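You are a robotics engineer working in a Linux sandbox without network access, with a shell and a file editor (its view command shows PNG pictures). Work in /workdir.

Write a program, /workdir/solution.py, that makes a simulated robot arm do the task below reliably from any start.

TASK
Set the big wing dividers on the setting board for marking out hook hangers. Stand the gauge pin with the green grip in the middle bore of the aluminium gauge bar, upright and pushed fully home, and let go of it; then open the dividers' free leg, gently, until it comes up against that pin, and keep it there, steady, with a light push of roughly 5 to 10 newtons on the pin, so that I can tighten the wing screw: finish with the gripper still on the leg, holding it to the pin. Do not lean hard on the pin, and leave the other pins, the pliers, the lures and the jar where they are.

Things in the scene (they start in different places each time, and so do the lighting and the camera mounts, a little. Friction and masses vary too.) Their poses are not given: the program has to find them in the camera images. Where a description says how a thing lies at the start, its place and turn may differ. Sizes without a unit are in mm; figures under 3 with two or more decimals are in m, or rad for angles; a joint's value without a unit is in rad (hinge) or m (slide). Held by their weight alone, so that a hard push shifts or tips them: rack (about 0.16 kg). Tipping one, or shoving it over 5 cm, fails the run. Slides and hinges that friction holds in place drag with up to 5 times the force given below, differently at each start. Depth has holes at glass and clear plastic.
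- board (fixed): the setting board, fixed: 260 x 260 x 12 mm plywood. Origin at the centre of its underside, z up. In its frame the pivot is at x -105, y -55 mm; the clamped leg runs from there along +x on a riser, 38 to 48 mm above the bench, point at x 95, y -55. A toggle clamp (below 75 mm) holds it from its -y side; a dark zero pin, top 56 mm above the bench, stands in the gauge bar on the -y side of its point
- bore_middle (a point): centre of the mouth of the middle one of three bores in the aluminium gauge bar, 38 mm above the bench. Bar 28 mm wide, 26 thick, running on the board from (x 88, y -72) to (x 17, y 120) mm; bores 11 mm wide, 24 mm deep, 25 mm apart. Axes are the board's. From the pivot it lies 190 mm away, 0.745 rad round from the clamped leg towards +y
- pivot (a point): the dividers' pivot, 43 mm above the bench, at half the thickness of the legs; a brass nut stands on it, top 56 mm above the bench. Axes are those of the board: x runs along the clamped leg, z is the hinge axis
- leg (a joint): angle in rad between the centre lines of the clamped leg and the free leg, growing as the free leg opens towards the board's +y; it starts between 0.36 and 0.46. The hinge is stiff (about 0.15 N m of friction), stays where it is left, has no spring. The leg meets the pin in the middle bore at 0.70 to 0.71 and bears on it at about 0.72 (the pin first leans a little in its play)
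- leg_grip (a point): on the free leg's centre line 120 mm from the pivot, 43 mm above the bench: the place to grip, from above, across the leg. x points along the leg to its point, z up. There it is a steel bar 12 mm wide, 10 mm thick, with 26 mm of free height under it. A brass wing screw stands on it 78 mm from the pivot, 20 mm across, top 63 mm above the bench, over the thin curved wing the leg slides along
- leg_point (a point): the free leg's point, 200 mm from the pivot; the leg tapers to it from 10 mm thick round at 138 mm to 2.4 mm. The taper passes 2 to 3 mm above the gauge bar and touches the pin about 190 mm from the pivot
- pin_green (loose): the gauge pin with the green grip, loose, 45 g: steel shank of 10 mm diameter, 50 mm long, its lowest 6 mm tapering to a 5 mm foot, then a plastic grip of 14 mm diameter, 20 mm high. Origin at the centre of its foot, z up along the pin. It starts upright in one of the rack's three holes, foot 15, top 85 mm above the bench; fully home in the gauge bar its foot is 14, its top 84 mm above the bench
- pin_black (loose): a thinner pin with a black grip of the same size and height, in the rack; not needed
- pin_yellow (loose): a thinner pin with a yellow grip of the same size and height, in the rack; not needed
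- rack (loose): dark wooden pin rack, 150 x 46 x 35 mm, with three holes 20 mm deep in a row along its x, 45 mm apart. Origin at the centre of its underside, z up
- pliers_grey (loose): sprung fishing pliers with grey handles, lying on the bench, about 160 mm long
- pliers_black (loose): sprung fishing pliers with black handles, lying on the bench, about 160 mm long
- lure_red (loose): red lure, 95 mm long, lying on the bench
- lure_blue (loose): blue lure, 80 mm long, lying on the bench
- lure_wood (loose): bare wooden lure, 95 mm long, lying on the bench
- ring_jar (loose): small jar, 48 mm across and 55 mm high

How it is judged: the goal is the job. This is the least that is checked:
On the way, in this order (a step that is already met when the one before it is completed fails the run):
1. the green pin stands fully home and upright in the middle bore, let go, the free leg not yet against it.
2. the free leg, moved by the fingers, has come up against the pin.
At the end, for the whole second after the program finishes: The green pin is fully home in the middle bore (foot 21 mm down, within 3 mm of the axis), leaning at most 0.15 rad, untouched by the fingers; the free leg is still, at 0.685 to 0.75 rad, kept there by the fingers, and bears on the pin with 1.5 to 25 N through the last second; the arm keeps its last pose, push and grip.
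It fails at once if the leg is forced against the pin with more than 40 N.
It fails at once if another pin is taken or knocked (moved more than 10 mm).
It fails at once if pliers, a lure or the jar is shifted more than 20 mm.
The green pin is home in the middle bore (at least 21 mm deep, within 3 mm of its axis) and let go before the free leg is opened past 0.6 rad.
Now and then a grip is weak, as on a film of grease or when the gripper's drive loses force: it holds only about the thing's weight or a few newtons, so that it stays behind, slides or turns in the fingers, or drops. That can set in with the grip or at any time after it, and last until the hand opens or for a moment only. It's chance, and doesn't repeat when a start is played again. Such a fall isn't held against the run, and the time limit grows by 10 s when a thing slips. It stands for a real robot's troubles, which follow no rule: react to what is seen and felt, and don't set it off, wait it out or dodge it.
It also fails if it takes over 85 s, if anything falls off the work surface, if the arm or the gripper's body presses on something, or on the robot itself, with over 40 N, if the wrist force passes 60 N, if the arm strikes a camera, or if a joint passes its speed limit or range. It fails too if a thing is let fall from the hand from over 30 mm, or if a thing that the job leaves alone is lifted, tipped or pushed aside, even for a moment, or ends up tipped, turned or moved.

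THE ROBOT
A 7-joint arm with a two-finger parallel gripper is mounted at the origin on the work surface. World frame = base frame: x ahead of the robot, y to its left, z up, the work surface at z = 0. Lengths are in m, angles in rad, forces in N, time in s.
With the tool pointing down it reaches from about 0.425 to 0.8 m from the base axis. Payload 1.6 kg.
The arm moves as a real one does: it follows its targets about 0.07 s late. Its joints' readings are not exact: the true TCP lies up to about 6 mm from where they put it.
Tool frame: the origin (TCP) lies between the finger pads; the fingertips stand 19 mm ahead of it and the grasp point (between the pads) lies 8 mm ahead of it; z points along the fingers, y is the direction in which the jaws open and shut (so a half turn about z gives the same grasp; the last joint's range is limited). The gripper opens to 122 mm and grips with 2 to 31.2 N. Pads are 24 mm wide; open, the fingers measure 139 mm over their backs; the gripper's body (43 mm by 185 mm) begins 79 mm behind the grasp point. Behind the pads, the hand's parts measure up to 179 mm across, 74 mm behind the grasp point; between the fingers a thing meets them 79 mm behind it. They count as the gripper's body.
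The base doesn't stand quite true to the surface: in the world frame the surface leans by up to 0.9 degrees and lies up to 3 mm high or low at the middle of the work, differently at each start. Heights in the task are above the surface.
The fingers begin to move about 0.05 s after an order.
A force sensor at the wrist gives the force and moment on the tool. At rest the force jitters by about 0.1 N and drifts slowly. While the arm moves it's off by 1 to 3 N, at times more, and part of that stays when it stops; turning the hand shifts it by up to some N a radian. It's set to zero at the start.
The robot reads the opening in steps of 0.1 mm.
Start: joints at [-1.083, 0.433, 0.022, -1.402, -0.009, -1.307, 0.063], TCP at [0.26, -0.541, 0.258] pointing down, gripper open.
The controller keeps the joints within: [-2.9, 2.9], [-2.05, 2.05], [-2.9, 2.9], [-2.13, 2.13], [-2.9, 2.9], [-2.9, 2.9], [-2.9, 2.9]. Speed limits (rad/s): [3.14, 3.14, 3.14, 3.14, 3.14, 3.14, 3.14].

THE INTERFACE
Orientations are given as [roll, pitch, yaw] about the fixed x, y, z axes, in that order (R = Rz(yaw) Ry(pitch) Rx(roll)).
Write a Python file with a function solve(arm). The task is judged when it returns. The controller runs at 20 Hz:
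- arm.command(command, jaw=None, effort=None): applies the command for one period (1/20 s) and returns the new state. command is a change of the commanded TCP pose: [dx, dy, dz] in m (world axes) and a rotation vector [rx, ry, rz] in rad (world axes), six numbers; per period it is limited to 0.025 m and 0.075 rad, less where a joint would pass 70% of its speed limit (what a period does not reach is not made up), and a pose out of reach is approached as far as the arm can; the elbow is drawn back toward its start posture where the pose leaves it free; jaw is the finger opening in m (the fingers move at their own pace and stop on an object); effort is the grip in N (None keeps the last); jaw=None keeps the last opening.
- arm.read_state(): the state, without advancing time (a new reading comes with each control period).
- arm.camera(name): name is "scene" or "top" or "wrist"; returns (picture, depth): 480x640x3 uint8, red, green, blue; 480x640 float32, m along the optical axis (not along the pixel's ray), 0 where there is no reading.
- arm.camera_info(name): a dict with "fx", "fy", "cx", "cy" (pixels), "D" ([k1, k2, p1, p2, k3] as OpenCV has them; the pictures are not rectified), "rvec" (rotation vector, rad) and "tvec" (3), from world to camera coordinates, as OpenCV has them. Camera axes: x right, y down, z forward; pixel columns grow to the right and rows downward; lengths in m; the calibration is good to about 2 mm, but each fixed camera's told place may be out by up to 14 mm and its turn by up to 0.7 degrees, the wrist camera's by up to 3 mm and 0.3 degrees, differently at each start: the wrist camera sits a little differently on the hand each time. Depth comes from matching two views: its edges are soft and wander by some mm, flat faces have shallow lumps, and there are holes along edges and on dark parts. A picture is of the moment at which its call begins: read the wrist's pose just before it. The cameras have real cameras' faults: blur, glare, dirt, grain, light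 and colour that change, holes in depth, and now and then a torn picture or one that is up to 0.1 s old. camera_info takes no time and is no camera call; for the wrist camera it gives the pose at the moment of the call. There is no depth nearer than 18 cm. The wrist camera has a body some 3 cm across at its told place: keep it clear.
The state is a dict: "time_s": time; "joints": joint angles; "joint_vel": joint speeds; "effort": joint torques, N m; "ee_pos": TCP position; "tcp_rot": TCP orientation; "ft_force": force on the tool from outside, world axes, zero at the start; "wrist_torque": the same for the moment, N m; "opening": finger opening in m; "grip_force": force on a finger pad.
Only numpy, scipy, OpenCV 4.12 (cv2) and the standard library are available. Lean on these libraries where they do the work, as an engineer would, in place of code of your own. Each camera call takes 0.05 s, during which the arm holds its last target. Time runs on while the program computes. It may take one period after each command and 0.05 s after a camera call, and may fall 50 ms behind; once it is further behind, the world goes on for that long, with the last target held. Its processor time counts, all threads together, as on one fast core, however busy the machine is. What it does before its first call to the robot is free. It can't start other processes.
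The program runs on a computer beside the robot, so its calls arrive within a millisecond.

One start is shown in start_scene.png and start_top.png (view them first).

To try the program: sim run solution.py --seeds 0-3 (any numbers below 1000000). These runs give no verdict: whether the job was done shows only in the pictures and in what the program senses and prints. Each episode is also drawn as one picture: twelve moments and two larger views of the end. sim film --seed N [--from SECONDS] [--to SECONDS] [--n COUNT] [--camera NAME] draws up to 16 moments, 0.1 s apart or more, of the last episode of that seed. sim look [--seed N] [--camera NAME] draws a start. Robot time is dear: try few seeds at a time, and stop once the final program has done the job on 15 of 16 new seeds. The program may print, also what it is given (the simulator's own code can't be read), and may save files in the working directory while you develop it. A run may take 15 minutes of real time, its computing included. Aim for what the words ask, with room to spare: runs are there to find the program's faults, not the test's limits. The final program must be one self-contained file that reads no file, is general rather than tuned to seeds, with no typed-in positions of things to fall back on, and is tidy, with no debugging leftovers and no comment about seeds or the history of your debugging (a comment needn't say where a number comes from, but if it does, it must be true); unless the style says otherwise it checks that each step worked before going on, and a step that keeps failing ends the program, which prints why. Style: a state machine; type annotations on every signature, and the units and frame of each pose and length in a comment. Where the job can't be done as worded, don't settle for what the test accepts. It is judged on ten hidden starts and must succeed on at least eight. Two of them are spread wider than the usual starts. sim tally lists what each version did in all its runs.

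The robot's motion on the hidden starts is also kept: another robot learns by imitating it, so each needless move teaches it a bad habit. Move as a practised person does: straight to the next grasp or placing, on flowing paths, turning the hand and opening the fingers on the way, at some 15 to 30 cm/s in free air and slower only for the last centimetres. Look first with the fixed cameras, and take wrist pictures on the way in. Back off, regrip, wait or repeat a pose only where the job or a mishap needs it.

View /workdir/start_scene.png

View /workdir/start_top.png

```bash
cd /workdir; ls -la; sim --help; sim run --help; sim look --help; sim film --help; nproc; python3 -V
```

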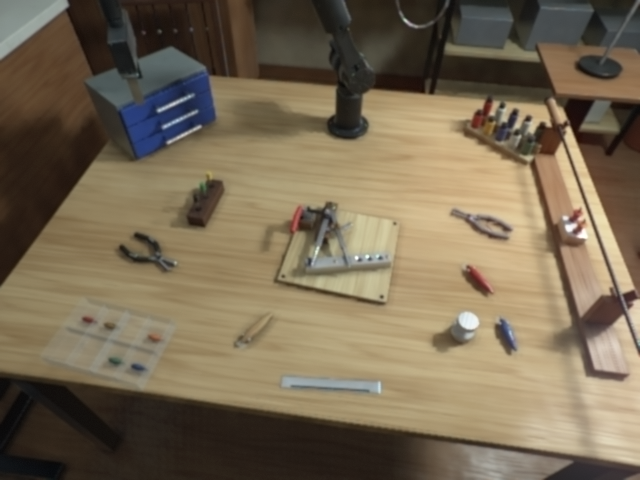

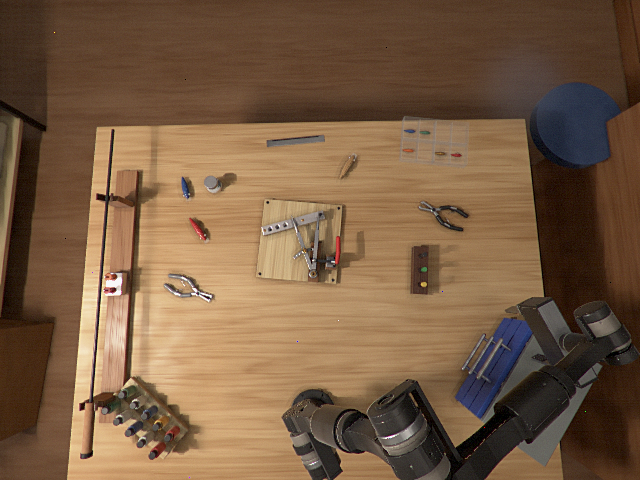

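```text
total 848
drwxr-xr-x  3 agent agent   4096 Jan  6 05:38 .
drwxr-xr-x 23 root  root    4096 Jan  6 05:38 ..
drwxr-xr-x  2 agent agent   4096 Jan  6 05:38 pics
-rw-r--r--  1 agent agent 341189 Jan  1  1970 start_scene.png
-rw-r--r--  1 agent agent 510728 Jan  1  1970 start_top.png
usage: sim [-h] {run,look,film,tally} ...

positional arguments:
  {run,look,film,tally}

options:
  -h, --help            show this help message and exit
usage: sim run [-h] [--seeds SEEDS] [--film] program

positional arguments:
  program

options:
  -h, --help     show this help message and exit
  --seeds SEEDS
  --film
usage: sim look [-h] [--seed SEED] [--camera CAMERA]

options:
  -h, --help       show this help message and exit
  --seed SEED
  --camera CAMERA
usage: sim film [-h] [--seed SEED] [--from START] [--to STOP] [--n N]
                [--camera CAMERA]

options:
  -h, --help       show this help message and exit
  --seed SEED
  --from START
  --to STOP
  --n N
  --camera CAMERA
4
Python 3.13.15
```

```bash
cd /workdir; for s in 0 1 2 3 4 5; do sim look --seed $s --camera top; done; sim look --seed 0 --camera wrist; sim look --seed 0; ls pics; python3 -c "import cv2,scipy,numpy,matplotlib;print('ok')"; sim tally
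```

```text
picture: /workdir/pics/look_1.png
picture: /workdir/pics/look_2.png
picture: /workdir/pics/look_3.png
picture: /workdir/pics/look_4.png
picture: /workdir/pics/look_5.png
picture: /workdir/pics/look_6.png
picture: /workdir/pics/look_7.png
picture: /workdir/pics/look_8.png
look_1.png
look_2.png
look_3.png
look_4.png
look_5.png
look_6.png
look_7.png
look_8.png
no runs yet
Traceback (most recent call last):
  File "<string>", line 1, in <module>
    import cv2,scipy,numpy,matplotlib;print('ok')
    ^^^^^^^^^^^^^^^^^^^^^^^^^^^^^^^^^
ModuleNotFoundError: No module named 'matplotlib'
```

```bash
cd /workdir; python3 -c "
import cv2,numpy as np
I=[cv2.imread(f'pics/look_{i}.png') for i in range(1,9)]
print([i.shape for i in I])
cv2.imwrite('pics/m.png',np.vstack([np.hstack(I[0:3]),np.hstack(I[3:6])]))
cv2.imwrite('pics/m2.png',np.hstack(I[6:8]))"
```

View /workdir/pics/m.png

View /workdir/pics/m2.png

```text
[(480, 640, 3), (480, 640, 3), (480, 640, 3), (480, 640, 3), (480, 640, 3), (480, 640, 3), (480, 640, 3), (480, 640, 3)]
```

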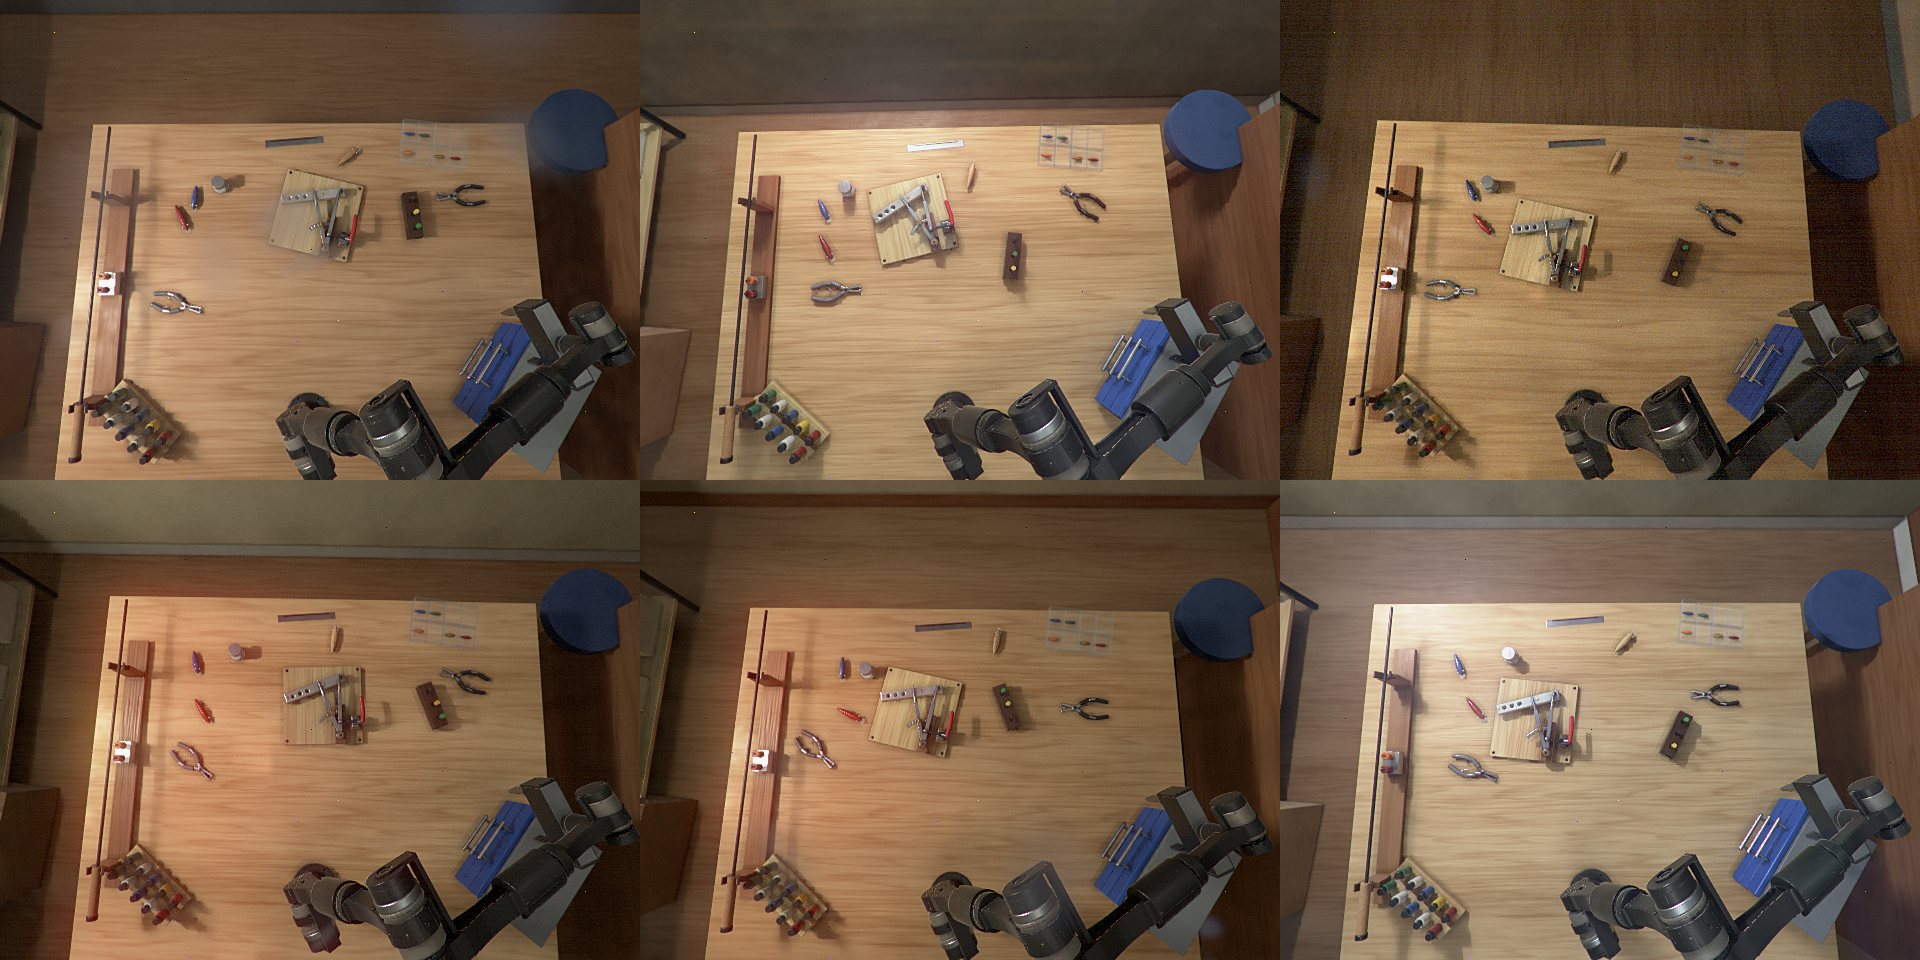

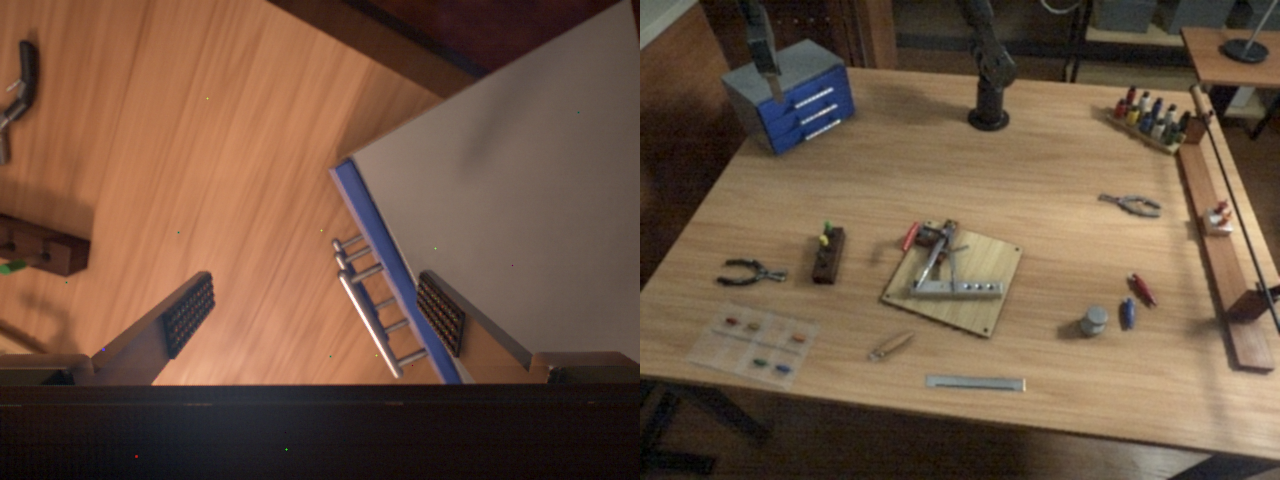

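```bash
cd /workdir; mkdir -p d; cat > p0.py <<'E'
import numpy as np, pickle, time, os
from scipy.spatial.transform import Rotation as R
np.set_printoptions(precision=4,suppress=True)
def solve(arm):
    s=arm.read_state(); out={'s':s}
    for n in ['top','scene','wrist']:
        out[n]=(arm.camera_info(n),)+tuple(arm.camera(n))
    k=len([f for f in os.listdir('d') if f.startswith('f_')])
    pickle.dump(out,open(f"d/f_{int(abs(out['top'][0]['tvec'][0])*1e7)}.pkl",'wb'))
    print(s)
    for n in ['top','scene','wrist']:
        i=out[n][0]; Rc=R.from_rotvec(i['rvec']).as_matrix(); c=-Rc.T@np.array(i['tvec']); print(n,i,c)
    Rt=R.from_euler('xyz',s['tcp_rot']).as_matrix()
    print(Rt, Rt.T@(c-s['ee_pos']), Rt.T@Rc.T)
E
sim run p0.py --seeds 0-1; ls d
```

```text
seed 0: ran (1.45 s)
  peaks (forces smoothed over 0.04 s; joint_speed as a share of its limit): {'wrist_N': 2.41, 'joint_speed': 0.02}
  printed:
    {'time_s': 0.0, 'joints': array([-1.0788,  0.4431,  0.026 , -1.4106, -0.0055, -1.3041,  0.0647]), 'joint_vel': array([ 0.0001, -0.0171, -0.0004,  0.0201,  0.0082, -0.0144, -0.0031]), 'effort': array([ -0.086 , -17.271 ,  -1.0496,   7.9093,  -0.3976,  -0.1936,
             0.0048]), 'ee_pos': array([ 0.2638, -0.5366,  0.2478]), 'tcp_rot': array([-3.1368,  0.0164, -1.1184]), 'ft_force': array([0., 0., 0.]), 'wrist_torque': array([-0.0018, -0.0011, -0.0027]), 'grip_force': 0.0, 'opening': 0.121905}
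    top {'fx': 366.73, 'fy': 366.79, 'cx': 320.78, 'cy': 231.74, 'D': array([-0.0328,  0.0366, -0.0002,  0.    , -0.0126]), 'rvec': array([ 2.1173, -2.1463,  0.1713]), 'tvec': array([-0.032 ,  0.5679,  1.1099])} [ 0.3757 -0.0454  1.1884]
    scene {'fx': 439.7733333333333, 'fy': 439.7733333333333, 'cx': 319.5, 'cy': 239.5, 'D': array([-0.05,  0.06,  0.  ,  0.  ,  0.  ]), 'rvec': array([ 1.714 ,  1.9518, -0.6697]), 'tvec': array([ 0.0874, -0.3789,  1.4455])} [1.2062 0.0427 0.8854]
    wrist {'fx': 268.5133333333333, 'fy': 268.5133333333333, 'cx': 319.5, 'cy': 239.5, 'D': array([0., 0., 0., 0., 0.]), 'rvec': array([-0.688 ,  2.979 ,  0.4069]), 'tvec': array([-0.0014,  0.5416,  0.5455])} [ 0.2901 -0.6015  0.3808]
    [[ 0.4371 -0.8994 -0.0028]
     [-0.8993 -0.4371  0.0168]
     [-0.0164 -0.0048 -0.9999]] [ 0.0676  0.0041 -0.1341] [[ 0.0011 -0.9678 -0.2516]
     [ 1.      0.0007  0.0015]
     [-0.0013 -0.2516  0.9678]]
seed 1: ran (1.45 s)
  peaks (forces smoothed over 0.04 s; joint_speed as a share of its limit): {'wrist_N': 0.28, 'joint_speed': 0.0}
  printed:
    {'time_s': 0.0, 'joints': array([-1.0866,  0.4332,  0.0258, -1.4093, -0.0037, -1.3041,  0.0647]), 'joint_vel': array([ 0.0005, -0.0023,  0.0053,  0.0025,  0.0033,  0.0014, -0.0029]), 'effort': array([  0.0608, -25.6527,  -0.9227,   7.7547,  -0.3737,  -0.1841,
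             0.0098]), 'ee_pos': array([ 0.26  , -0.5385,  0.2542]), 'tcp_rot': array([-3.1347,  0.0053, -1.1269]), 'ft_force': array([0., 0., 0.]), 'wrist_torque': array([ 0.0026, -0.006 ,  0.0018]), 'grip_force': 0.0, 'opening': 0.121905}
    top {'fx': 366.73, 'fy': 366.79, 'cx': 320.78, 'cy': 231.74, 'D': array([-0.0328,  0.0366, -0.0002,  0.    , -0.0126]), 'rvec': array([ 2.1112, -2.1547,  0.1674]), 'tvec': array([-0.0036,  0.5541,  1.1277])} [ 0.363  -0.0209  1.2028]
    scene {'fx': 439.7733333333333, 'fy': 439.7733333333333, 'cx': 319.5, 'cy': 239.5, 'D': array([-0.05,  0.06,  0.  ,  0.  ,  0.  ]), 'rvec': array([ 1.7395,  1.894 , -0.6867]), 'tvec': array([ 0.059 , -0.3929,  1.4224])} [1.2226 0.0317 0.8278]
    wrist {'fx': 268.5133333333333, 'fy': 268.5133333333333, 'cx': 319.5, 'cy': 239.5, 'D': array([0., 0., 0., 0., 0.]), 'rvec': array([-0.6763,  2.9885,  0.3969]), 'tvec': array([0.0003, 0.5429, 0.5461])} [ 0.2845 -0.6023  0.3864]
    [[ 0.4295 -0.9031  0.004 ]
     [-0.9031 -0.4294  0.0078]
     [-0.0053 -0.0069 -1.    ]] [ 0.0675  0.0043 -0.1326] [[ 0.0005 -0.9671 -0.2546]
     [ 1.      0.0002  0.001 ]
     [-0.0009 -0.2546  0.9671]]
2 run
f_320143.pkl
f_35848.pkl
```

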